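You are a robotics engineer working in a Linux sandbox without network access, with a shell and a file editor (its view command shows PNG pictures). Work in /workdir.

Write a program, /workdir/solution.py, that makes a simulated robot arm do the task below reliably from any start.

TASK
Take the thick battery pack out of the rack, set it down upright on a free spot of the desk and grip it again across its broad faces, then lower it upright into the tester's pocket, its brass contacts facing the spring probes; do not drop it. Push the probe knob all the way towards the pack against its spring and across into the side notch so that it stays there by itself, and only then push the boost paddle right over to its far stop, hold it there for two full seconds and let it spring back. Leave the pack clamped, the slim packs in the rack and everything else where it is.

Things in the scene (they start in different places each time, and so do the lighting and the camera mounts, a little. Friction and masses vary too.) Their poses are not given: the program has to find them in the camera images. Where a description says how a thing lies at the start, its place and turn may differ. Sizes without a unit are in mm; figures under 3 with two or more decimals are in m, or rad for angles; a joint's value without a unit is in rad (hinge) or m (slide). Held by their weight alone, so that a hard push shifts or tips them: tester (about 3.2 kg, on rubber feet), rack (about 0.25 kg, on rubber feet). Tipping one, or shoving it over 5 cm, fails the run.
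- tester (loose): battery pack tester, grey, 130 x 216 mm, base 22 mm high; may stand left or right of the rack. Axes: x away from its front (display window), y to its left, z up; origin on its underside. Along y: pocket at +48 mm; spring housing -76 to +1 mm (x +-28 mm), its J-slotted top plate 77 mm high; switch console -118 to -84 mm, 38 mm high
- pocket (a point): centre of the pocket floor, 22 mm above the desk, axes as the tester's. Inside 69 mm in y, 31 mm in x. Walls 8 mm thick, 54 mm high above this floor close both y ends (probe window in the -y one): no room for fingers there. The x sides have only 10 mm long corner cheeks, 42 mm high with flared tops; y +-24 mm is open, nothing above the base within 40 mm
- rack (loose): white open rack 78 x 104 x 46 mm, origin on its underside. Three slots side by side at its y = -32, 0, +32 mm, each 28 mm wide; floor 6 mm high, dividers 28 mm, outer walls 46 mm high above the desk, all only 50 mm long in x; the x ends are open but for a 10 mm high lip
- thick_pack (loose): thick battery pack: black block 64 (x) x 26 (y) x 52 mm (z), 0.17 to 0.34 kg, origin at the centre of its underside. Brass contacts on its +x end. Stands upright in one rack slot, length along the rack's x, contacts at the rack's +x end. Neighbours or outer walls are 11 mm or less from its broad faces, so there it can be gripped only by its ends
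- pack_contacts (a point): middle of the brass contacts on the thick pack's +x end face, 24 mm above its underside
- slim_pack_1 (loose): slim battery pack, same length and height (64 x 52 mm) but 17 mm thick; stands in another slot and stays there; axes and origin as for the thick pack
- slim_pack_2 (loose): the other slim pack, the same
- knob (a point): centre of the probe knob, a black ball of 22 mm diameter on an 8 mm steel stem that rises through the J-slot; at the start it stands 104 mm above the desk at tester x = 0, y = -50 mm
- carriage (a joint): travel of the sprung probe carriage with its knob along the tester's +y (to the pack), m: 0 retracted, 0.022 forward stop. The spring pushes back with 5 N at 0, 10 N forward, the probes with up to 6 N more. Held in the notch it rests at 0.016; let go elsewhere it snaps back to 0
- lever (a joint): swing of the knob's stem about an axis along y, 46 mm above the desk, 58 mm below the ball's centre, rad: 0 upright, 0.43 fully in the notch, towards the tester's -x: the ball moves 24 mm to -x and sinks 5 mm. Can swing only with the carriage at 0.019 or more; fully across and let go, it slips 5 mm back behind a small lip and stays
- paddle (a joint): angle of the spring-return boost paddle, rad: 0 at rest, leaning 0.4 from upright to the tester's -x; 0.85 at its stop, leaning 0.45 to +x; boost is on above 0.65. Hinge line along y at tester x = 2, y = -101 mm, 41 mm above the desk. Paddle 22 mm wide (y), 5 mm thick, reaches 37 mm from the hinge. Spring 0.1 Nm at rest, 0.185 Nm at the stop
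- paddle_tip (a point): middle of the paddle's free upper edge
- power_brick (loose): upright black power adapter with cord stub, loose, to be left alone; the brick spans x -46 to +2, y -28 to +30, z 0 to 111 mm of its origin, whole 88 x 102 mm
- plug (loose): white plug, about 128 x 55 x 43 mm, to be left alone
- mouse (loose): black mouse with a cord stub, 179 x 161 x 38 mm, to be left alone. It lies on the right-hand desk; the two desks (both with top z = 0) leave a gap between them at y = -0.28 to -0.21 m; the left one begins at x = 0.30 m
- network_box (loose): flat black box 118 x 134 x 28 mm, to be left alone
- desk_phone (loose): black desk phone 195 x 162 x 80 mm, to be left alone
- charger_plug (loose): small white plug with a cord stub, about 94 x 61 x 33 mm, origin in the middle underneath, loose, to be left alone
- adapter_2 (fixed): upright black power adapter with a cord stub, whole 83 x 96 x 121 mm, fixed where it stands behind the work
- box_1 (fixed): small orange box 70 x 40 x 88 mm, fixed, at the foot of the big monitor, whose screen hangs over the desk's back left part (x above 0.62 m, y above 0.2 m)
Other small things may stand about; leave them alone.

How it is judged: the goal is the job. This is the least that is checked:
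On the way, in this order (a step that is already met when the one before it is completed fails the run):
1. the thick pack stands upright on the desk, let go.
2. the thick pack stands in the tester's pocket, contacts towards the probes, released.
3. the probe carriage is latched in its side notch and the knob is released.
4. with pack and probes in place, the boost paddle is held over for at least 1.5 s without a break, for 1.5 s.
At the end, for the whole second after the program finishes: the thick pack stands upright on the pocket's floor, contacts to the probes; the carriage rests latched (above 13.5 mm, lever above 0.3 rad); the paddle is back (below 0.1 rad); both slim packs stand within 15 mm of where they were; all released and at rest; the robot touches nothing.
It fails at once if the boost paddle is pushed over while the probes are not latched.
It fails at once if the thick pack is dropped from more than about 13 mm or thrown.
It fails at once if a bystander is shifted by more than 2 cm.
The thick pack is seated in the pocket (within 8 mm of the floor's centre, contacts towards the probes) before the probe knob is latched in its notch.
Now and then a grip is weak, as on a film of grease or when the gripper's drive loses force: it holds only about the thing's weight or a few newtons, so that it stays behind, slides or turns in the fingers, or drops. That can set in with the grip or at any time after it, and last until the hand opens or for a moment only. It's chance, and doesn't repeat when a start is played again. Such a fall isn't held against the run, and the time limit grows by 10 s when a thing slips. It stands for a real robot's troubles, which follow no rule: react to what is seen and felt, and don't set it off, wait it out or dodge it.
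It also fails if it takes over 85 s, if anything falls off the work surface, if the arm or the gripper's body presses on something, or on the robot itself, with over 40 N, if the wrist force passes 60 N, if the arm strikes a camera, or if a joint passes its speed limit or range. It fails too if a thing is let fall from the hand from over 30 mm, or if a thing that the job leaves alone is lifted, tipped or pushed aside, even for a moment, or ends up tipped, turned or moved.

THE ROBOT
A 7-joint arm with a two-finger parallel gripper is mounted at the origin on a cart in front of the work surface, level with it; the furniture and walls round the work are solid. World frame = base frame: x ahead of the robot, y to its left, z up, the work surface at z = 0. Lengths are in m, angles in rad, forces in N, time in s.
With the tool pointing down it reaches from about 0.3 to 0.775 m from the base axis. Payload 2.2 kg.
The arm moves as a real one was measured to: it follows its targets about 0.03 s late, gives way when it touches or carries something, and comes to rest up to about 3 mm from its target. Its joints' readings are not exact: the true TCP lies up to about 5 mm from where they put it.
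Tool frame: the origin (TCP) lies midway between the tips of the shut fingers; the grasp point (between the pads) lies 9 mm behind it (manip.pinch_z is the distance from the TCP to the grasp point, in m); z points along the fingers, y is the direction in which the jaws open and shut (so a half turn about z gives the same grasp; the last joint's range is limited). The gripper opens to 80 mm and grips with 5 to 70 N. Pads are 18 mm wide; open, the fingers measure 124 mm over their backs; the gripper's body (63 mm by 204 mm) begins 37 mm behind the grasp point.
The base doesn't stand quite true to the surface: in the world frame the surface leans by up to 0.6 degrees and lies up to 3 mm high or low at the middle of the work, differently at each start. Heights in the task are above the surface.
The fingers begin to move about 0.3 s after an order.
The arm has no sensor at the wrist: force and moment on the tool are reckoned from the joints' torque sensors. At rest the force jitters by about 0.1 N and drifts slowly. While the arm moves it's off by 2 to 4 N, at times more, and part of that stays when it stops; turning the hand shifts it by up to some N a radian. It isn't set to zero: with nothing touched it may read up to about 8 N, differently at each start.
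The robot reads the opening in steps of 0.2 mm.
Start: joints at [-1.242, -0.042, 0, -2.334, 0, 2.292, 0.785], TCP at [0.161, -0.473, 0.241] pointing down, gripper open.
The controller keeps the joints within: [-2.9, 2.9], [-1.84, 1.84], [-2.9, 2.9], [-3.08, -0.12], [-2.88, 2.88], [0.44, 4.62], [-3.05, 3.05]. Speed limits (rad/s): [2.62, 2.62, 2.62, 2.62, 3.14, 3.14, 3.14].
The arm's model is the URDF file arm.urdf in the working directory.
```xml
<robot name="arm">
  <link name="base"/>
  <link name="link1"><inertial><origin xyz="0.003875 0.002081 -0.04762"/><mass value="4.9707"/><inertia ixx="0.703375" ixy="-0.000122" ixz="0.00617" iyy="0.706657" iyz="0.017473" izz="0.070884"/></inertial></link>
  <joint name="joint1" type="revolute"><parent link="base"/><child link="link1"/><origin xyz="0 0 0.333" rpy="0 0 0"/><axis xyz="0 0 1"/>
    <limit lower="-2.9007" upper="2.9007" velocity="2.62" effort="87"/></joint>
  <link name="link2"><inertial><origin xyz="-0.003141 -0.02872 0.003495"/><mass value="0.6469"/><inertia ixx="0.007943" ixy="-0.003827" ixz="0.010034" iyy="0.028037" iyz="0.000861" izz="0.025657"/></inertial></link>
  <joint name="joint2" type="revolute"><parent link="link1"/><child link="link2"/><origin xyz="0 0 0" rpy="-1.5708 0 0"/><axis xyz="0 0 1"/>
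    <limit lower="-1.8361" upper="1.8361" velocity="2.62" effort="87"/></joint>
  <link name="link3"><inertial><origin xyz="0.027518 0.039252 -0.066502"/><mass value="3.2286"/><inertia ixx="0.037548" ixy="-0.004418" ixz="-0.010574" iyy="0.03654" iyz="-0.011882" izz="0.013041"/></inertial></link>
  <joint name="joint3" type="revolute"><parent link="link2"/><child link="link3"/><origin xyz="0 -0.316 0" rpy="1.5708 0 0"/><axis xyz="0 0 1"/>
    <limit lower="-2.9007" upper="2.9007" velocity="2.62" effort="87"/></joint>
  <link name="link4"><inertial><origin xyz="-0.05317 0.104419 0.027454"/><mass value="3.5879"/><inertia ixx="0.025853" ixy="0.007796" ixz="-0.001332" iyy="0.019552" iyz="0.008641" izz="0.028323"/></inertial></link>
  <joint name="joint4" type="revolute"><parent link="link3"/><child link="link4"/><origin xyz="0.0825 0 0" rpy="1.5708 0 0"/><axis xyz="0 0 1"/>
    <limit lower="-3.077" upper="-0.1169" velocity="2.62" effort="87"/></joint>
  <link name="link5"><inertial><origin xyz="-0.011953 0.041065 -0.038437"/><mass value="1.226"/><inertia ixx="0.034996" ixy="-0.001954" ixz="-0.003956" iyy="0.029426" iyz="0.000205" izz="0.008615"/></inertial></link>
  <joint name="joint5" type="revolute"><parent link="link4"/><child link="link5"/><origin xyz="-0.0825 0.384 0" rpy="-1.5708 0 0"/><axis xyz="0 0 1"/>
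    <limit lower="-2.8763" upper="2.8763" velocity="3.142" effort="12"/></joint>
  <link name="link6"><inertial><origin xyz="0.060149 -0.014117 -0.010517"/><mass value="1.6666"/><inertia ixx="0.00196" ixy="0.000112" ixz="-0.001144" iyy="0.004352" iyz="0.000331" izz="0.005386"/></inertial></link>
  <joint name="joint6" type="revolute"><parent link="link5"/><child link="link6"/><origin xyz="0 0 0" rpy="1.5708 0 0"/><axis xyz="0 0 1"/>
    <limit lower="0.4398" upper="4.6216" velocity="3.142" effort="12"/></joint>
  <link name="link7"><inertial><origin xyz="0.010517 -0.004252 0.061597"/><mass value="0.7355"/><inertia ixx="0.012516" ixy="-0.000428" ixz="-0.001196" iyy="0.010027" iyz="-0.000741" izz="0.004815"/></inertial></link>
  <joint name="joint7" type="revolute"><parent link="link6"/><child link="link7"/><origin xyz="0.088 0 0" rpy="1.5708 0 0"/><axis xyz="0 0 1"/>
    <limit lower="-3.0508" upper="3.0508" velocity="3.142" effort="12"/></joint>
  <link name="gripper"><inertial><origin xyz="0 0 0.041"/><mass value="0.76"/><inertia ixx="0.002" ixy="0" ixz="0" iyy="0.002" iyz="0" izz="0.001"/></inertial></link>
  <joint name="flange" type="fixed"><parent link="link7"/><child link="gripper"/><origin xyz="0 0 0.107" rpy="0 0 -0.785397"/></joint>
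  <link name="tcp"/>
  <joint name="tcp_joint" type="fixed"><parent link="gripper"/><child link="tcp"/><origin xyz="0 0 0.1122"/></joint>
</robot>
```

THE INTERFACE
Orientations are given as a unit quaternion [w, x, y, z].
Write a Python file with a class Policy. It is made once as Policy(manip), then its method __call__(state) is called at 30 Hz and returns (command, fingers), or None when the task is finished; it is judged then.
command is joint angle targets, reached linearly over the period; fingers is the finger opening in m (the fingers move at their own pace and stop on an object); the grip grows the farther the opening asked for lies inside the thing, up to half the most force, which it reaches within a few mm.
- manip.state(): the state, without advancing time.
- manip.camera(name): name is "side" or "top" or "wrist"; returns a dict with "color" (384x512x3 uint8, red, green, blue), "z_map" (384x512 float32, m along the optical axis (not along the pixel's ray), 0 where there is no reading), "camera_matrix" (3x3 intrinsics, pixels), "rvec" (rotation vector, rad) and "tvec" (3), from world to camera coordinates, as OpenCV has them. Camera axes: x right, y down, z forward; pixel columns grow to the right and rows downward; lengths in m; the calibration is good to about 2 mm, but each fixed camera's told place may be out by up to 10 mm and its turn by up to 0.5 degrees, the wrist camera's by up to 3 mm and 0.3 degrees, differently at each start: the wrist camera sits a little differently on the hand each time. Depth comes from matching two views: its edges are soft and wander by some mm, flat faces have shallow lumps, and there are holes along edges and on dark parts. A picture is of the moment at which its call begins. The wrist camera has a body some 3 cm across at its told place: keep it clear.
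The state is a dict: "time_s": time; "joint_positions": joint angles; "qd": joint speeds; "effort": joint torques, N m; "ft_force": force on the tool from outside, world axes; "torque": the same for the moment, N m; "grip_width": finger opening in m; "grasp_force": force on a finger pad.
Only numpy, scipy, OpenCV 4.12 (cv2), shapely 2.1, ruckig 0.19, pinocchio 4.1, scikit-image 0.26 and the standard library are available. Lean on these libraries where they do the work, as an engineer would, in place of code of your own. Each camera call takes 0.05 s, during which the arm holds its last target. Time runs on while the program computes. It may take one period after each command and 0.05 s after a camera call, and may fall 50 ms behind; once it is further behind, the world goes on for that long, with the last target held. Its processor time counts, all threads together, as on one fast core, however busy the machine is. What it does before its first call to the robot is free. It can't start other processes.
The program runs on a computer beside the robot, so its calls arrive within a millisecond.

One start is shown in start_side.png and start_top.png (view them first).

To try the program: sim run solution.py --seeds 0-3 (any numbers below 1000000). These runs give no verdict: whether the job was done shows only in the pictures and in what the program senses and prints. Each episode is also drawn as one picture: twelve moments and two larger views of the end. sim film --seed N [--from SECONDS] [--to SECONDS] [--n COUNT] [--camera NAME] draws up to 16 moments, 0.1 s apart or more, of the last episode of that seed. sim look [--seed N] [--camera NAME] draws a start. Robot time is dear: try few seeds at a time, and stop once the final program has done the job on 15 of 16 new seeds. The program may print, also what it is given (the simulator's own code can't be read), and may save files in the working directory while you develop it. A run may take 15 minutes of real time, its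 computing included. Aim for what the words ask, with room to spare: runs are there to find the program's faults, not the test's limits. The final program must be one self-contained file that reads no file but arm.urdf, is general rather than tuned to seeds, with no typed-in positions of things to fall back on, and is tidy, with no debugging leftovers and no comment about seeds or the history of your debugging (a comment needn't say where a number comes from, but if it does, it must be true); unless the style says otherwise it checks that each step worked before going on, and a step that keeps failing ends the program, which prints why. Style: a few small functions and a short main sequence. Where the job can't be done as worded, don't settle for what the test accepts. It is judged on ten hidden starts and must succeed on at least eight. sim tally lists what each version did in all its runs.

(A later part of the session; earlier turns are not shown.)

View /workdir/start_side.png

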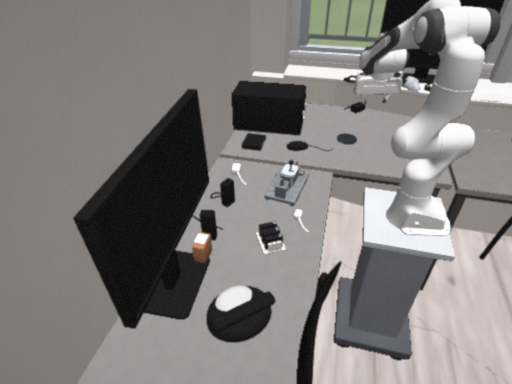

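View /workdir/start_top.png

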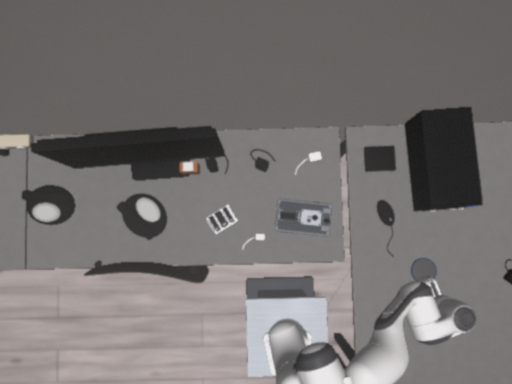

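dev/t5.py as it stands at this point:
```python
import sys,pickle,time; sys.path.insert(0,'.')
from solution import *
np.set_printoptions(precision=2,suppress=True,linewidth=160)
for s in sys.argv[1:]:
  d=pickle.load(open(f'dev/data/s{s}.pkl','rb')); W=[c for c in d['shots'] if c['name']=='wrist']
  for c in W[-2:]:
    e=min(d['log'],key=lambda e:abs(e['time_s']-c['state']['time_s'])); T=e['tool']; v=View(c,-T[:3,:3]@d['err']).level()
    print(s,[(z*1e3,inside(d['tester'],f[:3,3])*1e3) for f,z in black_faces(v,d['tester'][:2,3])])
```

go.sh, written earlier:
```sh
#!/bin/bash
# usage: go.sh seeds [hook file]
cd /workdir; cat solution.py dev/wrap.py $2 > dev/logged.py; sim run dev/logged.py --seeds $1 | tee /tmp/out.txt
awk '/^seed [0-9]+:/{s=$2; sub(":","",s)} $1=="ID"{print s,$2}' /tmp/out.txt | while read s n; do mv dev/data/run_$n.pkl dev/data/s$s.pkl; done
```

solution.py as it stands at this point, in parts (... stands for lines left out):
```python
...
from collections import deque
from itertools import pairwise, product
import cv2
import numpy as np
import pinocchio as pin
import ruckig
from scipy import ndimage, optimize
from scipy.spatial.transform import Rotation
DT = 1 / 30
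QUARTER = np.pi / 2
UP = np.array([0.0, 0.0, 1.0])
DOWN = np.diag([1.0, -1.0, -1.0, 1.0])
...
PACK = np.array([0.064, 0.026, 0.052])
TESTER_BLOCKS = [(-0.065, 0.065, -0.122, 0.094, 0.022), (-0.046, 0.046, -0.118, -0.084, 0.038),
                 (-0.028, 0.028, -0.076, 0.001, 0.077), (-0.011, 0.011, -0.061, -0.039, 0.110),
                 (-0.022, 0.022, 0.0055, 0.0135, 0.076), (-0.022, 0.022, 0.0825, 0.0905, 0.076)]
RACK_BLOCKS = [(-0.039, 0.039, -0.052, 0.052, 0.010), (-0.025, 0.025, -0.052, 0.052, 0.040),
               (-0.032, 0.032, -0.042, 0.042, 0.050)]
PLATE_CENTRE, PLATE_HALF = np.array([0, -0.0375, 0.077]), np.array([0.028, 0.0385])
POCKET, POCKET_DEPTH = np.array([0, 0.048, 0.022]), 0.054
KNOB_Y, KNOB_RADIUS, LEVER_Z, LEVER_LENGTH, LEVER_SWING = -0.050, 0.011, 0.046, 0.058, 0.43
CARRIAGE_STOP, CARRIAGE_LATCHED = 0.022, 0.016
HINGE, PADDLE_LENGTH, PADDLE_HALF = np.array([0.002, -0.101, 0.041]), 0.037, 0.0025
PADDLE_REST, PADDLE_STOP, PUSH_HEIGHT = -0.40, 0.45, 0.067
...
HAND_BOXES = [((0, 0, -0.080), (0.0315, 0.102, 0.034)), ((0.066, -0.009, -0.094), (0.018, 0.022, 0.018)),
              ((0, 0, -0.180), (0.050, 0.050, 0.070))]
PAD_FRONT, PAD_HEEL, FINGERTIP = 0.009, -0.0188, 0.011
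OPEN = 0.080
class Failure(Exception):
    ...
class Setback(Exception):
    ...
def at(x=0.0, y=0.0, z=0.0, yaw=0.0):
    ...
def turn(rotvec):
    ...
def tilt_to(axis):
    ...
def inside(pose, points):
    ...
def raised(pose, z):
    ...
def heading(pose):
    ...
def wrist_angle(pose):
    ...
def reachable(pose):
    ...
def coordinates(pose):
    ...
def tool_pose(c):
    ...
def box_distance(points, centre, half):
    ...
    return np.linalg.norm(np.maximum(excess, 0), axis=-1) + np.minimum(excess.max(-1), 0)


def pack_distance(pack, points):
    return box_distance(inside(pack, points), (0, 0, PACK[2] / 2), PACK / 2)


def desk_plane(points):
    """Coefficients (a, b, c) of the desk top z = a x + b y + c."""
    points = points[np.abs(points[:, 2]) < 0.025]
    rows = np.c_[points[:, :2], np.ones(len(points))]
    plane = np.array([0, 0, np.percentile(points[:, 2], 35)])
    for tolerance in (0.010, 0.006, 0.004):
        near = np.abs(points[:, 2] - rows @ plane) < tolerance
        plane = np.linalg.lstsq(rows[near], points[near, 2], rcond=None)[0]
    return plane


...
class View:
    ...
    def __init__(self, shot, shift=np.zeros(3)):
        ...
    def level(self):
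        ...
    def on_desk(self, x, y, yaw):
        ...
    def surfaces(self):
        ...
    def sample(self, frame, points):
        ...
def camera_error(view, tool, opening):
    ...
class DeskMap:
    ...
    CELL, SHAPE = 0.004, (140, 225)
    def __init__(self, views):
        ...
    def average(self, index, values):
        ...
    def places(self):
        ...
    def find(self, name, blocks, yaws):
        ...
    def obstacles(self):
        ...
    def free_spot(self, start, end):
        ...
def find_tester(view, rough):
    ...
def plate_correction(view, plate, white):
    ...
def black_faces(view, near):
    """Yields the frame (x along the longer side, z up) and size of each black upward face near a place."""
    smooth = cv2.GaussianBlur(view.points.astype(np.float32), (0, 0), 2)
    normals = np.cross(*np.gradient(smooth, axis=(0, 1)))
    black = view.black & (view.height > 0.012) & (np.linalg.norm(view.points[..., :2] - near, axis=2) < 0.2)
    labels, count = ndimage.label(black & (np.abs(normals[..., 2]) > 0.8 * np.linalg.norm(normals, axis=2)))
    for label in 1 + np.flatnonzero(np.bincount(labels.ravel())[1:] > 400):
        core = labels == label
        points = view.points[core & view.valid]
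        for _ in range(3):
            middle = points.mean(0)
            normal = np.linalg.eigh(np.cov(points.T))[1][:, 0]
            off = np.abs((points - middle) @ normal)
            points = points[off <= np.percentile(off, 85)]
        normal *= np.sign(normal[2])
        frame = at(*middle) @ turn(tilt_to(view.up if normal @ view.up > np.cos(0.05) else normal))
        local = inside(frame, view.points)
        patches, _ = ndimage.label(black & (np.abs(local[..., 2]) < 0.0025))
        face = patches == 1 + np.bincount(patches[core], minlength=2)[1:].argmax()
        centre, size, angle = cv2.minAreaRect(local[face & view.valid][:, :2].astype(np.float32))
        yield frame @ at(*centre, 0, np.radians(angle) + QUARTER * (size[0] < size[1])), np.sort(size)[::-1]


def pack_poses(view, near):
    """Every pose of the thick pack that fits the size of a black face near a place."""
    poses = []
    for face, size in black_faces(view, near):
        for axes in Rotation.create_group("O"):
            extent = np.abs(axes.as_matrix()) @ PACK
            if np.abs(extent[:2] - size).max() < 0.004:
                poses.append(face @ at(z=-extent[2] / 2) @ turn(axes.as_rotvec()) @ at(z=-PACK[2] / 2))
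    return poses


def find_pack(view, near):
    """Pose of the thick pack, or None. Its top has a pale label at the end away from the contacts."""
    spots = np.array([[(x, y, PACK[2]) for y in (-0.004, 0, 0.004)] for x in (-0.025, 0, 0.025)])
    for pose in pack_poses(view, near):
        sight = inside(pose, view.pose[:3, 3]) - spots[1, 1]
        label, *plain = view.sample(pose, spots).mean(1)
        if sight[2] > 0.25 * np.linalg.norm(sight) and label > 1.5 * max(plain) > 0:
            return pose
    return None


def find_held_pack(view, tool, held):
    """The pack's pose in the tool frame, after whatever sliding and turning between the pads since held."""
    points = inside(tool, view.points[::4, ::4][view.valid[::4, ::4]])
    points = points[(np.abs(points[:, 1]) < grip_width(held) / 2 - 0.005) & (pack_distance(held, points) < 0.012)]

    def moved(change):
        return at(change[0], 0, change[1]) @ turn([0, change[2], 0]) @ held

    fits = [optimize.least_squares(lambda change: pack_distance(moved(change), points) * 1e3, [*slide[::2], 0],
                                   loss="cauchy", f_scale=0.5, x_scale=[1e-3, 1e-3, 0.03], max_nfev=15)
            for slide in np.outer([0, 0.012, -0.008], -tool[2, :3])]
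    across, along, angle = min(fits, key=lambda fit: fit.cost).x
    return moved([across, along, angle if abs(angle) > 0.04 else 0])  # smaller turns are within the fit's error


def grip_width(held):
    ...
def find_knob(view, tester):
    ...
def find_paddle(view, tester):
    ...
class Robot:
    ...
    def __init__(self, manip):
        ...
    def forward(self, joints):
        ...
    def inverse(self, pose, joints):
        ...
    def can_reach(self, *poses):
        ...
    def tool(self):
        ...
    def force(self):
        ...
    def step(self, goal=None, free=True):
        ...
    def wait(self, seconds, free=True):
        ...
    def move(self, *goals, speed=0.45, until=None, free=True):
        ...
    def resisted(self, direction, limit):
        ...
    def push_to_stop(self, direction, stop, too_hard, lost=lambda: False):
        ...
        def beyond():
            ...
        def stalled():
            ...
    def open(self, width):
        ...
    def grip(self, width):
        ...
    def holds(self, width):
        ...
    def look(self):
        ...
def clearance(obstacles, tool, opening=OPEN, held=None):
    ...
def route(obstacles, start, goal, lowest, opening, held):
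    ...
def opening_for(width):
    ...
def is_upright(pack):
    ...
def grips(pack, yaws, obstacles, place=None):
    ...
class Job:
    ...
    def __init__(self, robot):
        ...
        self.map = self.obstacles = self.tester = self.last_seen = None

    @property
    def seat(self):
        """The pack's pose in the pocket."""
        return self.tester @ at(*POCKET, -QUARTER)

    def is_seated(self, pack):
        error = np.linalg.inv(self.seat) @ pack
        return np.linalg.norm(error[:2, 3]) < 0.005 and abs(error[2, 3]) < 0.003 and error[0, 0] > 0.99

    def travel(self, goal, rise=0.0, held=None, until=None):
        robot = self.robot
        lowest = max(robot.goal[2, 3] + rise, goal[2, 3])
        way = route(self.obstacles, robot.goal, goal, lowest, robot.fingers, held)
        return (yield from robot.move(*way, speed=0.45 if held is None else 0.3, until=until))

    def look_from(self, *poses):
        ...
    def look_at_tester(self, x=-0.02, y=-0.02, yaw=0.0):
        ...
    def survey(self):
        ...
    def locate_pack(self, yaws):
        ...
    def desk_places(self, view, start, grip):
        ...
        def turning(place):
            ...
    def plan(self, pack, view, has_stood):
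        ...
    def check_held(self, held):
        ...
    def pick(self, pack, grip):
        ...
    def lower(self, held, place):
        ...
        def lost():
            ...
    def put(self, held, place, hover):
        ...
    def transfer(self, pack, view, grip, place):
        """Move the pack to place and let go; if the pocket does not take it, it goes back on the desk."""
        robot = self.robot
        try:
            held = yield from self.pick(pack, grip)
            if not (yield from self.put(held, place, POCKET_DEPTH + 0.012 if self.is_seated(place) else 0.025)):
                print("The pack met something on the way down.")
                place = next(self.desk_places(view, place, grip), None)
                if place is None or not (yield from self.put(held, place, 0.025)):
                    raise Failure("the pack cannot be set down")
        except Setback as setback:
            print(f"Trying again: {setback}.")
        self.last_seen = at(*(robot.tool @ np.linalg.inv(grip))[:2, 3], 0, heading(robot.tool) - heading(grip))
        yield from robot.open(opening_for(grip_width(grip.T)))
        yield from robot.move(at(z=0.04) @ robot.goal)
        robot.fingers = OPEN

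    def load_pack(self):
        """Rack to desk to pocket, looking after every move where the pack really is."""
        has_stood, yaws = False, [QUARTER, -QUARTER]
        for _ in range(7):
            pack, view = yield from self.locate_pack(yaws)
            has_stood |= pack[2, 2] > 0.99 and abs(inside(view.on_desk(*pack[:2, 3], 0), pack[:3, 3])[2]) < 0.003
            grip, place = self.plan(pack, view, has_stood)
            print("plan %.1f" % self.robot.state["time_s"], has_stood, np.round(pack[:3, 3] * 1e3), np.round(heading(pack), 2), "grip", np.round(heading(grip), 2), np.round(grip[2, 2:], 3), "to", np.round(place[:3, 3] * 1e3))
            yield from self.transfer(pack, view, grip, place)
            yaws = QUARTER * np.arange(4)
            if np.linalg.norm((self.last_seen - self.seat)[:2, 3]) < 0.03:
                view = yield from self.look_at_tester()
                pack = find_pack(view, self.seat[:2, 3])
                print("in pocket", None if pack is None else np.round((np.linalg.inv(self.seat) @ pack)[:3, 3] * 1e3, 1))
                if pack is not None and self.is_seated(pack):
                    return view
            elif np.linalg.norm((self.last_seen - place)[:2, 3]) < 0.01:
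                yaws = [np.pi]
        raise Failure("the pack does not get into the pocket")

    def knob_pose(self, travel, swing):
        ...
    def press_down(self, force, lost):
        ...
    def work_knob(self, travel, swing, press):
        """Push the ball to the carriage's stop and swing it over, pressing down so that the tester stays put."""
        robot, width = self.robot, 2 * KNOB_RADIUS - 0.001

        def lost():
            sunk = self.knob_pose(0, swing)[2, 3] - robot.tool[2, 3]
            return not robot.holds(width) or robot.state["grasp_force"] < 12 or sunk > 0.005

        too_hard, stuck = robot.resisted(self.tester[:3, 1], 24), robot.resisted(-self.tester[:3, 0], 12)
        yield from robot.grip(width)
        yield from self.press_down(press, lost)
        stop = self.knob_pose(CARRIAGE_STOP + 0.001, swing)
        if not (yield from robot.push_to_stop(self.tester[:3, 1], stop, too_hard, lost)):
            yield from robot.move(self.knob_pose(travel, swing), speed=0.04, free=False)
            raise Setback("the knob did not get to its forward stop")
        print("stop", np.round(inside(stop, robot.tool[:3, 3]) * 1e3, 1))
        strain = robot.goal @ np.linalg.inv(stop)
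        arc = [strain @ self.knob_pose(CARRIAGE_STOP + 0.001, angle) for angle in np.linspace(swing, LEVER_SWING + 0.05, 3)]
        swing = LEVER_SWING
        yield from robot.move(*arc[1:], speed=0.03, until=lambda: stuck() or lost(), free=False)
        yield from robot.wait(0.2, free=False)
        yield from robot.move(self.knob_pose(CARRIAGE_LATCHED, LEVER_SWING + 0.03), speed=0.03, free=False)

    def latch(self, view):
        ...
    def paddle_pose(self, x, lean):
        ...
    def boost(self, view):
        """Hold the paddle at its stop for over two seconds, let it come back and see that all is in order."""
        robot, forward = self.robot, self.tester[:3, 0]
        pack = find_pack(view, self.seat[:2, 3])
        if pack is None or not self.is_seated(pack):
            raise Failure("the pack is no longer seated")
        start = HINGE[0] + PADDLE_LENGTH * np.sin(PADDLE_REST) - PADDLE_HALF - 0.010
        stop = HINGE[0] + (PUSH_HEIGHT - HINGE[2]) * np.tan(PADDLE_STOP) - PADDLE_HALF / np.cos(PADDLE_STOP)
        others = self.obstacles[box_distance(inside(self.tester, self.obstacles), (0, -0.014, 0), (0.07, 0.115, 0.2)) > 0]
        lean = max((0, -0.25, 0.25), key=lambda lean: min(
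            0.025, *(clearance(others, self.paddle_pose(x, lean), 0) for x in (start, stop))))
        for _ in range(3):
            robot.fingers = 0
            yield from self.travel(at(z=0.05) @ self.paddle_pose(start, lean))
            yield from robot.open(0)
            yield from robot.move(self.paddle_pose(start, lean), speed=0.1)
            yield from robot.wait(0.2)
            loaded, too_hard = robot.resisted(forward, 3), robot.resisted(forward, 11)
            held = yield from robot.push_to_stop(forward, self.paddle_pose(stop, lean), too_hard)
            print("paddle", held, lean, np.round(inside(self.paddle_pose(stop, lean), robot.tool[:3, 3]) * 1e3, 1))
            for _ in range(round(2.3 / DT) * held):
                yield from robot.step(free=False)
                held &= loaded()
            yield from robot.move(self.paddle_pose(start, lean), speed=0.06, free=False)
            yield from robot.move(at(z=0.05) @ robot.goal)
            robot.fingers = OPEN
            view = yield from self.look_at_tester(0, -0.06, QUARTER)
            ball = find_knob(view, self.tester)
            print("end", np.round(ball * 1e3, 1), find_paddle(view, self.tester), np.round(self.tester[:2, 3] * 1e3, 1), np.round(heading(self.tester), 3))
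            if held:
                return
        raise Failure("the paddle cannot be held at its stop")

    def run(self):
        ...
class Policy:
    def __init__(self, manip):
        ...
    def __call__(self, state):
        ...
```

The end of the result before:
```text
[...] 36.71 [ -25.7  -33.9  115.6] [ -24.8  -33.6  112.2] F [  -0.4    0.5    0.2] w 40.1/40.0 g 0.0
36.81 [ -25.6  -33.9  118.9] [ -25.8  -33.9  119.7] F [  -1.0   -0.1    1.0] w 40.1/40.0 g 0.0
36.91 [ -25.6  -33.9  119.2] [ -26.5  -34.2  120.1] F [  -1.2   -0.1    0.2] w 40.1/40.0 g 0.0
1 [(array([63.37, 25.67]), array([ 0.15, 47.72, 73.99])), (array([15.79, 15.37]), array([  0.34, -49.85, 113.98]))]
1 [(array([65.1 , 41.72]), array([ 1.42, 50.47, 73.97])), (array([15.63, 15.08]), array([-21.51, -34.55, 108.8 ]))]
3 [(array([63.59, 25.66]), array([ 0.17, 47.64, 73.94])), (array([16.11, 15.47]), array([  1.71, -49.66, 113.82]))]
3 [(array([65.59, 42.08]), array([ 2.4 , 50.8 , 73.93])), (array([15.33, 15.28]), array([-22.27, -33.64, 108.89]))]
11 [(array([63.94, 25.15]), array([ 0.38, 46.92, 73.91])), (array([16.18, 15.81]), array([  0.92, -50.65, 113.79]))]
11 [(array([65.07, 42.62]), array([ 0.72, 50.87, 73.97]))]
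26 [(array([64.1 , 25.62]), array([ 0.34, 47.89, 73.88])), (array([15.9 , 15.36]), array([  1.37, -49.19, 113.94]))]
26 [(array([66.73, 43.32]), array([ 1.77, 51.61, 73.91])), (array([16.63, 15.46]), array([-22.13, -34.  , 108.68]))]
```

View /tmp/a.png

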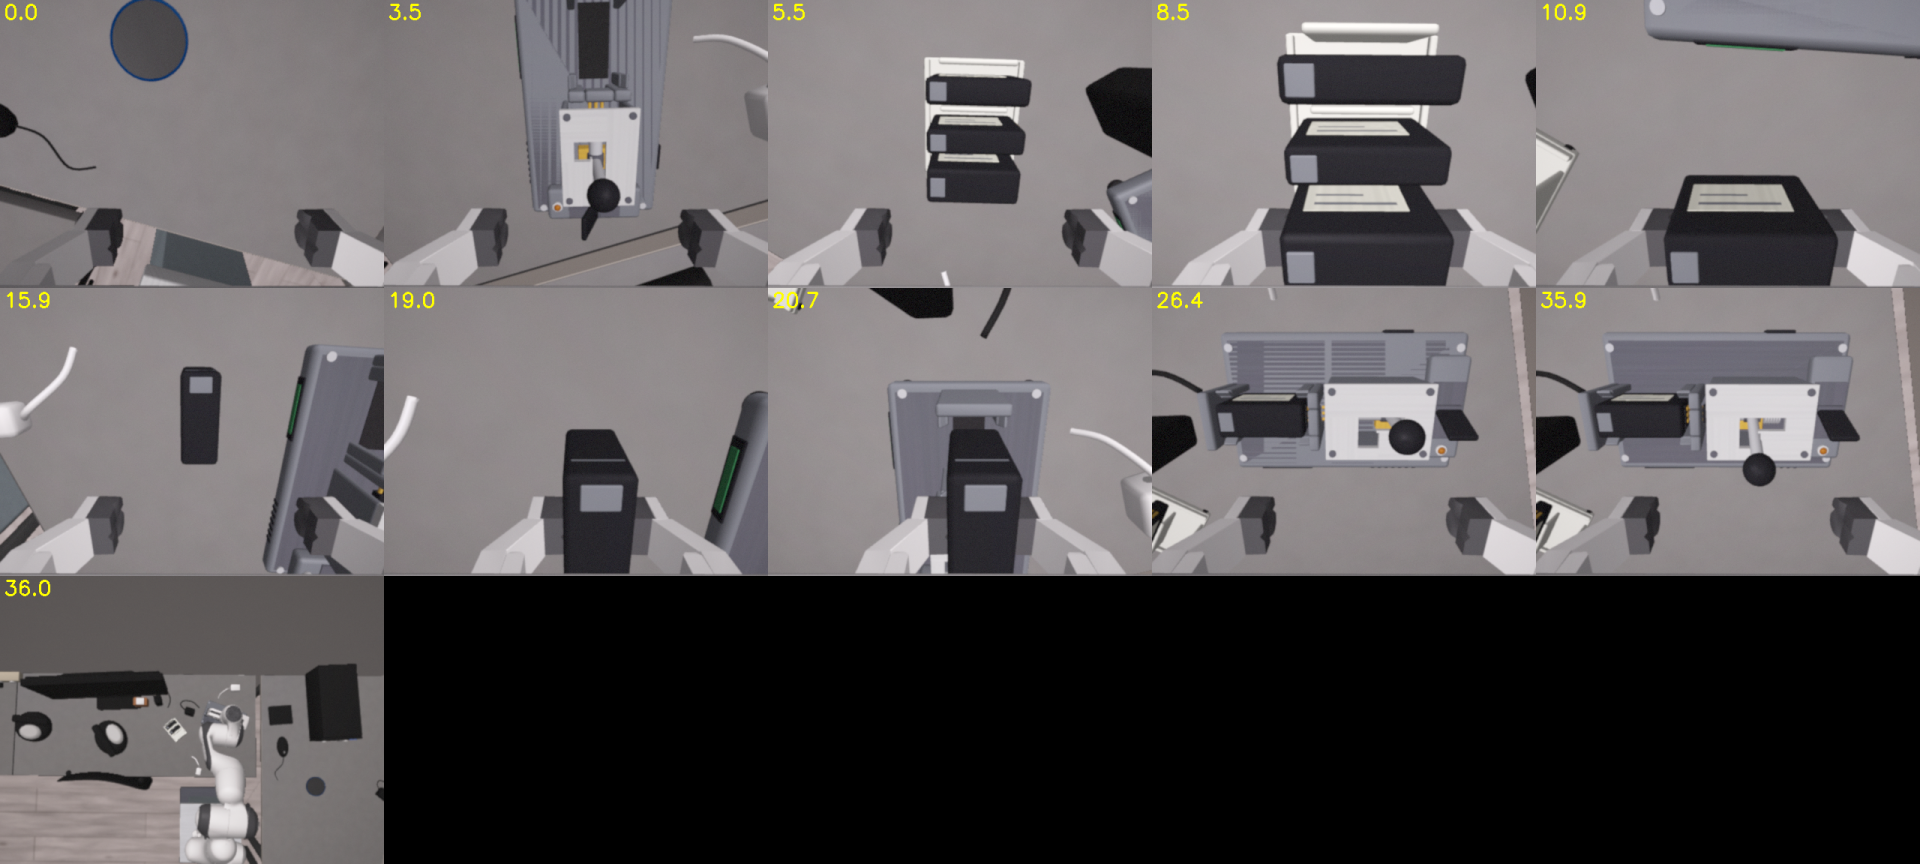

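```bash
cd /workdir; python - <<'E'
s=open('solution.py').read()
def rep(a,b):
    global s
    assert s.count(a)==1,(s.count(a),a)
    s=s.replace(a,b)
rep('''        patches, _ = ndimage.label(black & (np.abs(local[..., 2]) < 0.0025))
        face = patches == 1 + np.bincount(patches[core], minlength=2)[1:].argmax()
        centre, size, angle = cv2.minAreaRect(local[face & view.valid][:, :2].astype(np.float32))
''','''        face = ndimage.binary_dilation(core, iterations=4, mask=black) & view.valid & (np.abs(local[..., 2]) < 0.0025)
        if face.sum() < 400:
            continue
        centre, size, angle = cv2.minAreaRect(local[face][:, :2].astype(np.float32))
''')
a=s.index('def find_pack(view, near):'); b=s.index('def find_held_pack')
s=s[:a]+'''def shows_label(view, pack):
    """Whether the pale label is where this pose puts it: on the pack's top, at the end away from the contacts."""
    spots = np.array([[(x, y, PACK[2]) for y in (-0.004, 0, 0.004)] for x in (-0.025, 0, 0.025)])
    sight = inside(pack, view.pose[:3, 3]) - spots[1, 1]
    label, *plain = view.sample(pack, spots).mean(1)
    return sight[2] > 0.25 * np.linalg.norm(sight) and label > 1.5 * max(plain) > 0


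def find_pack(view, near):
    """Pose of the thick pack, or None."""
    return next((pose for pose in pack_poses(view, near) if shows_label(view, pose)), None)


def is_seated(view, seat):
    """Whether the pack stands level on the pocket's floor, the right way round."""
    x, y, z = (inside(seat, view.points[view.valid]) - PACK * UP).T
    for end in (-0.02, 0.02):
        top = z[(np.abs(x - end) < 0.006) & (np.abs(y) < 0.008) & (z > -0.02)]
        if len(top) < 50 or abs(np.median(top)) > 0.002:
            return False
    return shows_label(view, seat)


'''+s[b:]
rep('''    def is_seated(self, pack):
        error = np.linalg.inv(self.seat) @ pack
        return np.linalg.norm(error[:2, 3]) < 0.005 and abs(error[2, 3]) < 0.003 and error[0, 0] > 0.99

''','')
rep('POCKET_DEPTH + 0.012 if self.is_seated(place) else 0.025','POCKET_DEPTH + 0.012 if np.allclose(place, self.seat) else 0.025')
rep('''                if pack is not None and self.is_seated(pack):
''','''                if is_seated(view, self.seat):
''')
rep('''        pack = find_pack(view, self.seat[:2, 3])
        if pack is None or not self.is_seated(pack):
''','''        if not is_seated(view, self.seat):
''')
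rep('sunk > 0.005','sunk > 0.008')
rep('self.knob_pose(CARRIAGE_STOP + 0.001, angle) for','self.knob_pose(CARRIAGE_STOP, angle) for')
rep('''        yield from robot.move(self.knob_pose(CARRIAGE_LATCHED, LEVER_SWING + 0.03), speed=0.03, free=False)''','''        eased = raised(self.knob_pose(CARRIAGE_LATCHED, LEVER_SWING + 0.03), robot.tool[2, 3])
        yield from robot.move(eased, speed=0.03, free=False)''')
open('solution.py','w').write(s)
E
sed -i 's/    print(s,\[/    print(s,is_seated(v,d["tester"]@at(*POCKET,-QUARTER)),[/' dev/t5.py; python dev/t5.py 1 3 11 26; sed -i '/^ims=/,$d' dev/t1.py;  python dev/t1.py | grep '^r'
```

```text
1 True [(array([67.05, 25.79]), array([-0.05, 49.42, 73.99])), (array([14.88, 13.68]), array([  0.09, -50.22, 113.98]))]
1 True [(array([64.72, 26.2 ]), array([ 0.09, 50.42, 73.97])), (array([14.06, 13.6 ]), array([-22.33, -34.91, 108.96]))]
3 True [(array([66.9 , 25.21]), array([-0.12, 49.45, 73.94])), (array([15.1 , 14.52]), array([  1.17, -49.91, 113.9 ]))]
3 True [(array([64.85, 26.39]), array([ 0.09, 50.68, 73.93])), (array([14.36, 13.2 ]), array([-22.49, -33.8 , 108.93]))]
11 True [(array([66.22, 25.1 ]), array([ 0.37, 48.16, 73.91])), (array([15.36, 15.31]), array([  0.46, -50.89, 113.85]))]
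11 True [(array([64.96, 25.93]), array([ 0.87, 50.84, 73.97]))]
26 True [(array([66.55, 25.57]), array([ 0.3 , 49.85, 73.88])), (array([14.25, 14.04]), array([  0.8 , -49.43, 114.03]))]
26 True [(array([63.37, 26.63]), array([ 0.6 , 51.91, 73.91])), (array([14.93, 13.87]), array([-22.73, -34.67, 108.83]))]
r0 (array([428.51, -36.84,   3.52]), np.float64(-20.61)) [array([50.95, 16.29]), array([60.72, 24.94]), array([56.15, 16.87])] 0.046867298
r1 (array([428.74, -36.93,   3.11]), np.float64(-20.68)) [array([52.46, 16.2 ]), array([61.45, 25.94]), array([52.75, 16.59])] 0.0538225699999999
r2 (array([429.15, -36.92,   3.46]), np.float64(-19.47)) [array([54.63, 16.51]), array([54.41, 16.16]), array([64.05, 24.64])] 0.048628808999999995
r0 (array([412.6 , 292.45,  11.1 ]), np.float64(-2.66)) [array([26.74, 24.54]), array([61.95, 25.19]), array([53.69, 16.57]), array([53.53, 17.24])] 0.057134362000000216
r1 (array([413.34, 292.54,  10.83]), np.float64(-2.23)) [array([61.47, 25.78]), array([58.17, 17.45]), array([52.54, 17.39])] 0.053793462000000236
r2 (array([414.48, 292.66,  11.16]), np.float64(-2.49)) [array([58.61, 16.37]), array([53.97, 16.03]), array([62.35, 25.18])] 0.05720556099999996
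r0 (array([459.88,  24.27,   8.09]), np.float64(-9.39)) [array([52.65, 16.21]), array([61.16, 25.07]), array([54.32, 16.97])] 0.050290589000000274
r1 (array([460.46,  23.72,   7.66]), np.float64(-9.98)) [array([51.49, 16.57]), array([61.78, 26.64]), array([53.34, 17.9 ])] 0.050587519000000025
r2 (array([461.28,  24.1 ,   7.9 ]), np.float64(-10.19)) [array([55.94, 16.42]), array([55.86, 16.03]), array([62.42, 24.47])] 0.052780620000000056
r0 (array([506.83, 244.1 ,   7.39]), np.float64(-40.16)) [array([61.21, 25.56]), array([60.06, 15.84]), array([53.79, 16.7 ])] 0.0469326510000001
r1 (array([506.91, 244.27,   7.35]), np.float64(-41.46)) [array([61.82, 26.01]), array([56.6 , 17.81]), array([56.96, 18.1 ])] 0.05151638900000011
r2 (array([507.14, 243.89,   7.48]), np.float64(-41.05)) [array([63.51, 25.06]), array([53.65, 15.95]), array([61.17, 16.52])] 0.052466349999999995
```

```bash
cd /workdir; python - <<'E'
s=open('solution.py').read()
a=s.index('        frame = at(*middle) @ turn(tilt_to(view.up if'); b=s.index('def pack_poses')
s=s[:a]+'''        frame = at(*middle) @ turn(tilt_to(view.up if normal @ view.up > np.cos(0.05) else normal))
        frame, size = bounding_rectangle(frame, view.points[core])
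        flush = (np.abs(inside(frame, view.points)) < [size[0] / 2 + 0.014, size[1] / 2 + 0.0035, 0.0025]).all(2)
        face = ndimage.binary_propagation(core & flush, mask=black & flush) & view.valid
        if face.sum() > 400:
            yield bounding_rectangle(frame, view.points[face])


'''+s[b:]
s=s.replace('''def desk_plane(points):''','''def bounding_rectangle(frame, points):
    """Frame (x along the longer side) and size of the least rectangle round points, in frame's plane."""
    centre, size, angle = cv2.minAreaRect(inside(frame, points)[:, :2].astype(np.float32))
    return frame @ at(*centre, 0, np.radians(angle) + QUARTER * (size[0] < size[1])), np.sort(size)[::-1]


def desk_plane(points):''')
open('solution.py','w').write(s)
E
python dev/t5.py 1 3 11 26; python dev/t1.py | grep '^r'; dev/go.sh 4-11
```

```text
1 True [(array([66.89, 30.37]), array([-1.53, 49.51, 73.99])), (array([15.79, 15.37]), array([  0.34, -49.85, 113.98]))]
1 True [(array([64.82, 28.7 ]), array([ 0.3 , 50.35, 73.97])), (array([15.63, 15.08]), array([-21.51, -34.55, 108.8 ]))]
3 True [(array([63.59, 25.66]), array([ 0.17, 47.64, 73.94])), (array([16.11, 15.47]), array([  1.71, -49.66, 113.82]))]
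3 True [(array([65.05, 29.27]), array([ 0.22, 50.59, 73.93])), (array([15.33, 15.28]), array([-22.27, -33.64, 108.89]))]
11 True [(array([67.03, 29.97]), array([-1.08, 48.45, 73.91])), (array([16.18, 15.81]), array([  0.92, -50.65, 113.79]))]
11 True [(array([64.97, 29.24]), array([-0.26, 50.78, 73.97]))]
26 True [(array([64.09, 25.58]), array([ 0.34, 47.89, 73.88])), (array([15.9 , 15.36]), array([  1.37, -49.19, 113.94]))]
26 True [(array([64.95, 29.44]), array([-0.63, 50.86, 73.91])), (array([16.63, 15.46]), array([-22.13, -34.  , 108.68]))]
r0 (array([427.92, -36.47,   3.53]), np.float64(-20.3)) [array([62.  , 16.65]), array([61.98, 25.06]), array([62.  , 16.87])] 0.05556071100000004
r1 (array([428.47, -36.74,   3.11]), np.float64(-20.68)) [array([62.57, 16.48]), array([62.5, 26.1]), array([62.31, 17.14])] 0.06527909500000018
r2 (array([429.16, -36.73,   3.46]), np.float64(-20.6)) [array([62.23, 16.67]), array([62.7 , 16.36]), array([64.32, 24.72])] 0.058756173000000134
r0 (array([412.47, 292.41,  11.1 ]), np.float64(-2.83)) [array([26.74, 24.59]), array([62.31, 25.32]), array([61.88, 16.59]), array([61.85, 17.26])] 0.07086911700000043
r1 (array([413.18, 292.47,  10.83]), np.float64(-2.46)) [array([62.69, 26.08]), array([62.56, 17.66]), array([62.19, 17.98])] 0.06694749499999997
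r2 (array([414.75, 292.48,  11.16]), np.float64(-2.85)) [array([63.62, 16.71]), array([63.15, 16.18]), array([63.  , 25.39])] 0.05780013199999967
r0 (array([459.68,  24.29,   8.1 ]), np.float64(-9.42)) [array([61.46, 16.21]), array([61.94, 25.08]), array([61.72, 16.97])] 0.06089102299999993
r1 (array([460.17,  23.96,   7.67]), np.float64(-10.06)) [array([62.61, 16.97]), array([62.47, 27.02]), array([62.47, 18.6 ])] 0.056682451999999994
r2 (array([461.6 ,  24.09,   7.9 ]), np.float64(-10.22)) [array([62.45, 16.85]), array([62.17, 16.29]), array([63.06, 24.89])] 0.05978797299999972
r0 (array([506.6 , 244.3 ,   7.39]), np.float64(-40.16)) [array([62.02, 25.56]), array([62.07, 15.97]), array([61.82, 16.7 ])] 0.06358112400000016
r1 (array([506.92, 244.41,   7.35]), np.float64(-40.86)) [array([62.78, 26.43]), array([62.52, 18.  ]), array([62.34, 18.1 ])] 0.06164060399999993
r2 (array([507.26, 243.65,   7.48]), np.float64(-40.75)) [array([64.21, 25.12]), array([63.13, 16.08]), array([63.33, 16.74])] 0.057483311999999565
seed 4: ran (89.09 s, 1.62 s of it while the program computed)
  peaks (forces smoothed over 0.04 s; joint_speed as a share of its limit): {'wrist_N': 6.92, 'joint_speed': 0.67}
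  printed:
    plan 5.7 False [396. 410.  10.] 0.03 grip 1.57 [-1.     0.026] to [488. 251.   3.]
    held [-0.5  0.  -0. ] 0.0
    hover [-0.7  0.  28.3] 0.0
    down [-0.   0.5  0.6] True
    plan 16.5 True [487. 251.   4.] -1.31 grip 3.14 [-1.     0.026] to [533.  89.  26.]
    held [-0.4  0.   0. ] 0.0
    hover [-0.5  0.  26. ] 0.0
    down [-0.2  0.5  0.2] True
    in pocket [ 0.4 -0.1 -0. ]
    plan 28.6 True [533.  89.  26.] -1.86 grip 3.14 [-1.     0.026] to [533.  90.  26.]
    held [10.6  0.  -0.4] 0.0
    hover [-0.7  0.  25.7] 0.0
    down [-0.2  0.4 -0.4] True
    in pocket [-0.1  0.3 -0.1]
    plan 41.0 True [534.  90.  26.] -1.85 grip 3.14 [-1.     0.026] to [533.  90.  26.]
    held [-0.   0.  -0.2] 0.0
    hover [-0.5  0.  25.6] 0.0
    down [-0.2  0.6 -0.2] True
    in pocket [-0.5  0.4 -0.1]
    plan 53.0 True [534.  89.  26.] -1.85 grip 3.14 [-1.     0.026] to [533.  90.  26.]
    held [ 0.   0.  -0.2] 0.0
    hover [-0.3  0.  25.6] 0.0
    down [-0.1  0.4 -0.3] True
    in pocket [-0.3  0.5 -0.1]
    plan 64.9 True [534.  90.  26.] -1.85 grip 3.14 [-1.     0.026] to [533.  90.  26.]
    held [-0.1  0.  -0.3] 0.0
    hover [-0.5  0.  25.6] 0.0
    down [-0.1  0.4  0. ] True
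    in pocket [-0.3  0.5 -0.1]
    plan 76.7 True [534.  90.  26.] -1.85 grip 3.14 [-1.     0.026] to [533.  90.  26.]
    held [10.   0.  -0.4] 0.0
    hover [-0.6  0.  25.8] 0.0
    down [-0.2  0.5 -0.4] True
    in pocket [-0.4  0.4 -0.1]
    Stopped: the pack does not get into the pocket.
    ID 118973 cam [-0.6  0.3  2.1]
seed 5: stopped at 85.00 s: out of time (85.0 s, 1.91 s of it while the program computed)
  peaks (forces smoothed over 0.04 s; joint_speed as a share of its limit): {'wrist_N': 5.56, 'joint_speed': 0.67}
  printed:
    plan 6.7 False [ 632. -117.    4.] -0.04 grip 1.57 [-1.     0.026] to [544. 195.   3.]
    held [-0.4  0.   0.3] 0.0
    hover [-0.7  0.  26.2] 0.0
    down [-0.2  0.2 -2.7] True
    plan 17.9 True [543. 196.   1.] -2.09 grip 3.14 [-1.     0.026] to [462. 431.  25.]
    held [-1.3  0.   0.1] 0.0
    hover [-1.2  0.  26. ] 0.0
    down [-0.5  0.4  0. ] True
    in pocket [-0.8  0.6 -0.1]
    plan 30.9 True [463. 431.  25.] -1.72 grip 3.14 [-1.     0.026] to [462. 431.  25.]
    held [-0.5  0.   0.1] 0.0
    hover [-1.   0.  26.1] 0.0
    down [-0.4  0.4 -0. ] True
    in pocket [-0.3  0.7 -0. ]
    plan 42.8 True [463. 431.  25.] -1.72 grip 3.14 [-1.     0.026] to [462. 431.  25.]
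    held [-0.6  0.   0.1] 0.0
    hover [-0.9  0.  25.9] 0.0
    down [-0.5  0.6 -0. ] True
    in pocket [-0.2  0.9 -0. ]
    plan 54.9 True [463. 431.  25.] -1.72 grip 3.14 [-1.     0.026] to [462. 431.  25.]
    held [-0.5  0.   0.1] 0.0
    hover [-1.   0.  25.9] 0.0
    down [-0.5  0.5  0. ] True
    in pocket [-0.5  0.6 -0. ]
    plan 66.9 True [463. 431.  25.] -1.72 grip 3.14 [-1.     0.026] to [462. 431.  25.]
    held [-0.6  0.   0. ] 0.0
    hover [-1.   0.  25.9] 0.0
    down [-0.5  0.6  0.1] True
    in pocket [-0.1  0.8 -0.1]
    plan 78.9 True [463. 431.  25.] -1.73 grip 3.14 [-1.     0.026] to [462. 431.  25.]
    held [-0.6  0.   0.1] 0.0
    hover [-1.  0. 26.] 0.0
seed 6: ran (48.15 s, 0.62 s of it while the program computed)
  peaks (forces smoothed over 0.04 s; joint_speed as a share of its limit): {'wrist_N': 29.33, 'joint_speed': 0.72}
  printed:
    plan 6.0 False [476. 402.  10.] -0.3 grip 1.57 [-1.     0.026] to [486. 130.   3.]
    held [-0.7  0.  -0.1] 0.0
    hover [-1.1  0.  25.8] 0.0
    down [0.2 0.7 0.3] True
    plan 16.5 True [486. 130.   4.] -1.31 grip 3.14 [-1.     0.026] to [486. -43.  26.]
    held [-0.3  0.  -0. ] 0.0
    hover [-0.3  0.  26. ] 0.0
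    down [ 0.1  0.2 -0.1] True
    in pocket [ 0.5  0.2 -0.1]
    knob 26.8 [-0.0001 -0.0001] [482.7 -89.9] -0.08
    stop [ 3.1 -0.8  0.5]
    knob 36.3 [0.0151 0.4335] [482.7 -89.9] -0.082
    paddle True 0 [-0.8 -1.4 -0.5]
    end [-24.2 -34.6  98.7] -0.3352619826301883 [482.1 -90.4] -0.082
    Done.
    ID 076673 cam [-1.2  1.2 -2.4]
seed 7: ran (49.88 s, 0.82 s of it while the program computed)
  peaks (forces smoothed over 0.04 s; joint_speed as a share of its limit): {'wrist_N': 35.37, 'joint_speed': 0.71}
  printed:
    plan 6.1 False [ 565. -156.    7.] -0.01 grip 1.57 [-1.     0.026] to [494.  -6.   2.]
    held [0.3 0.  0.3] 0.0
    hover [ 0.   0.  26.2] 0.0
    down [-0.2  0.3 -1.2] True
    plan 17.2 True [494.  -6.   1.] -2.09 grip 3.14 [-1.     0.026] to [459. 261.  25.]
    held [-0.6  0.  -0.1] 0.0
    hover [-0.6  0.  26. ] 0.0
    down [-0.3  0.6  0.1] True
    in pocket [0.6 0.3 0. ]
    knob 28.8 [-0.0003  0.0029] [449.9 214.4] -0.184
    stop [ 3.  -0.7  0.2]
    knob 38.0 [0.0152 0.4335] [449.9 214.4] -0.185
    paddle True 0 [ 0.2 -1.2 -0.4]
    end [-24.2 -34.5  98.7] -0.3431594843350416 [449.7 213.6] -0.184
    Done.
    ID 084351 cam [-1.1 -0.7 -1.1]
seed 8: ran (48.58 s, 0.84 s of it while the program computed)
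  peaks (forces smoothed over 0.04 s; joint_speed as a share of its limit): {'wrist_N': 27.96, 'joint_speed': 0.72}
  printed:
    plan 5.9 False [544. 360.   7.] -0.26 grip 1.57 [-1.     0.026] to [446. 184.   1.]
    held [-0.9  0.   0.1] 0.0
    hover [-1.3  0.  26. ] 0.0
    down [-0.1  0.6 -0.5] True
    plan 16.6 True [446. 185.   1.] -1.05 grip 3.14 [-1.     0.026] to [541.  39.  23.]
    held [-0.3  0.  -0.1] 0.0
    hover [-0.3  0.  25.9] 0.0
    down [ 0.2  0.8 -0.3] True
    in pocket [ 0.4  1.1 -0. ]
    knob 27.1 [-0.0002  0.0019] [550.   -8.1] 0.204
    stop [ 2.6 -1.   0.4]
    knob 36.8 [0.0152 0.4328] [550.1  -8.2] 0.204
    paddle True 0 [-0.7 -1.  -0.8]
    end [-24.2 -34.4  98.6] -0.3351790872249189 [550.2  -8. ] 0.205
    Done.
    ID 103725 cam [-1.9 -0.9 -0.9]
seed 9: ran (50.97 s, 1.07 s of it while the program computed)
  peaks (forces smoothed over 0.04 s; joint_speed as a share of its limit): {'wrist_N': 31.43, 'joint_speed': 0.67}
  printed:
    plan 6.5 False [456.   9.   8.] 0.58 grip 1.57 [-1.     0.026] to [418. 178.   2.]
    held [1.1 0.  0.3] 0.0
    hover [ 0.6  0.  26.3] 0.0
    down [-0.3  0.6 -1.4] True
    plan 17.9 True [418. 179.   1.] -1.57 grip 3.14 [-1.     0.026] to [525. 381.  22.]
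    held [-1.2  0.  -0.1] 0.0
    hover [-1.1  0.  25.9] 0.0
    down [-0.2  0.7 -0.4] True
    in pocket None
    knob 29.0 [-0.0002  0.0016] [535.1 333.5] 0.201
    stop [ 2.8 -0.9  0.3]
    knob 38.6 [0.0152 0.4341] [535.3 333.6] 0.199
    paddle True -0.25 [ 0.1  1.  -0. ]
    end [-24.2 -34.5  98.7] -0.3321796660627585 [534.4 333.8] 0.199
    Done.
    ID 115302 cam [-1.4  1.4 -1. ]
seed 10: ran (55.22 s, 0.92 s of it while the program computed)
  peaks (forces smoothed over 0.04 s; joint_speed as a share of its limit): {'wrist_N': 26.67, 'joint_speed': 0.72}
  printed:
    plan 6.2 False [493. 423.  11.] 0.19 grip 1.57 [-1.     0.026] to [493. 188.   3.]
    held [ 1.   0.  14.5] -0.044
    down [ -0.9  -0.3 -10.4] False
    Trying again: the grip on the pack is weak.
    plan 12.9 False [492. 422.  10.] 0.18 grip 1.57 [-1.     0.026] to [493. 188.   3.]
    held [-0.8  0.   0.1] 0.0
    hover [-1.1  0.  26. ] 0.0
    down [-0.1 -0.1 -0. ] True
    plan 23.2 True [492. 188.   3.] -0.78 grip 3.14 [-1.     0.026] to [468. -33.  25.]
    held [-0.1  0.   0. ] 0.0
    hover [-0.1  0.  26. ] 0.0
    down [ 0.3  0.9 -0.4] True
    in pocket [ 0.6  0.7 -0. ]
    knob 33.9 [-0.0002  0.0012] [477.7 -79.1] 0.194
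    stop [ 2.7 -0.7  0.6]
    knob 43.4 [0.0151 0.4322] [477.8 -79.1] 0.192
    paddle True 0 [-0.6 -1.5 -0.6]
    end [-24.1 -34.7  98.8] -0.32467412719192634 [476.9 -79.7] 0.194
    Done.
    ID 104741 cam [-3.1 -1.6  1.1]
seed 11: ran (47.75 s, 0.82 s of it while the program computed)
  peaks (forces smoothed over 0.04 s; joint_speed as a share of its limit): {'wrist_N': 30.17, 'joint_speed': 0.71}
  printed:
    plan 5.5 False [507. 174.   4.] -0.87 grip 1.57 [-1.     0.026] to [476.  35.  -1.]
    held [-1.5  0.   0.5] 0.0
    hover [-1.5  0.  26.5] 0.0
    down [-0.   0.5 -1. ] True
    plan 15.8 True [476.  35.  -2.] -1.83 grip 3.14 [-1.     0.026] to [615.  -3.  21.]
    held [-0.8  0.   0.2] 0.0
    hover [-0.8  0.  26.2] 0.0
    down [-0.2  0.7 -0.4] True
    in pocket [-0.5  0.7  0. ]
    knob 26.4 [-0.0003  0.0042] [599.1 -49. ] -0.324
    stop [ 2.6 -0.8  0.2]
    knob 35.9 [0.0153 0.4336] [599.  -49.1] -0.325
    paddle True 0 [ 0.1 -0.9 -0.6]
    end [-24.1 -34.6  98.5] -0.3375445676286579 [599.4 -49.1] -0.324
    Done.
    ID 099372 cam [-3.3  0.9  0.3]
seed 4 drawn, picture: /workdir/pics/film_75_4.png
seed 5 drawn, picture: /workdir/pics/film_75_5.png
seed 6 drawn, picture: /workdir/pics/film_75_6.png
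seed 7 drawn, picture: /workdir/pics/film_75_7.png
seed 8 drawn, picture: /workdir/pics/film_75_8.png
seed 9 drawn, picture: /workdir/pics/film_75_9.png
seed 10 drawn, picture: /workdir/pics/film_75_10.png
seed 11 drawn, picture: /workdir/pics/film_75_11.png
8 run
```

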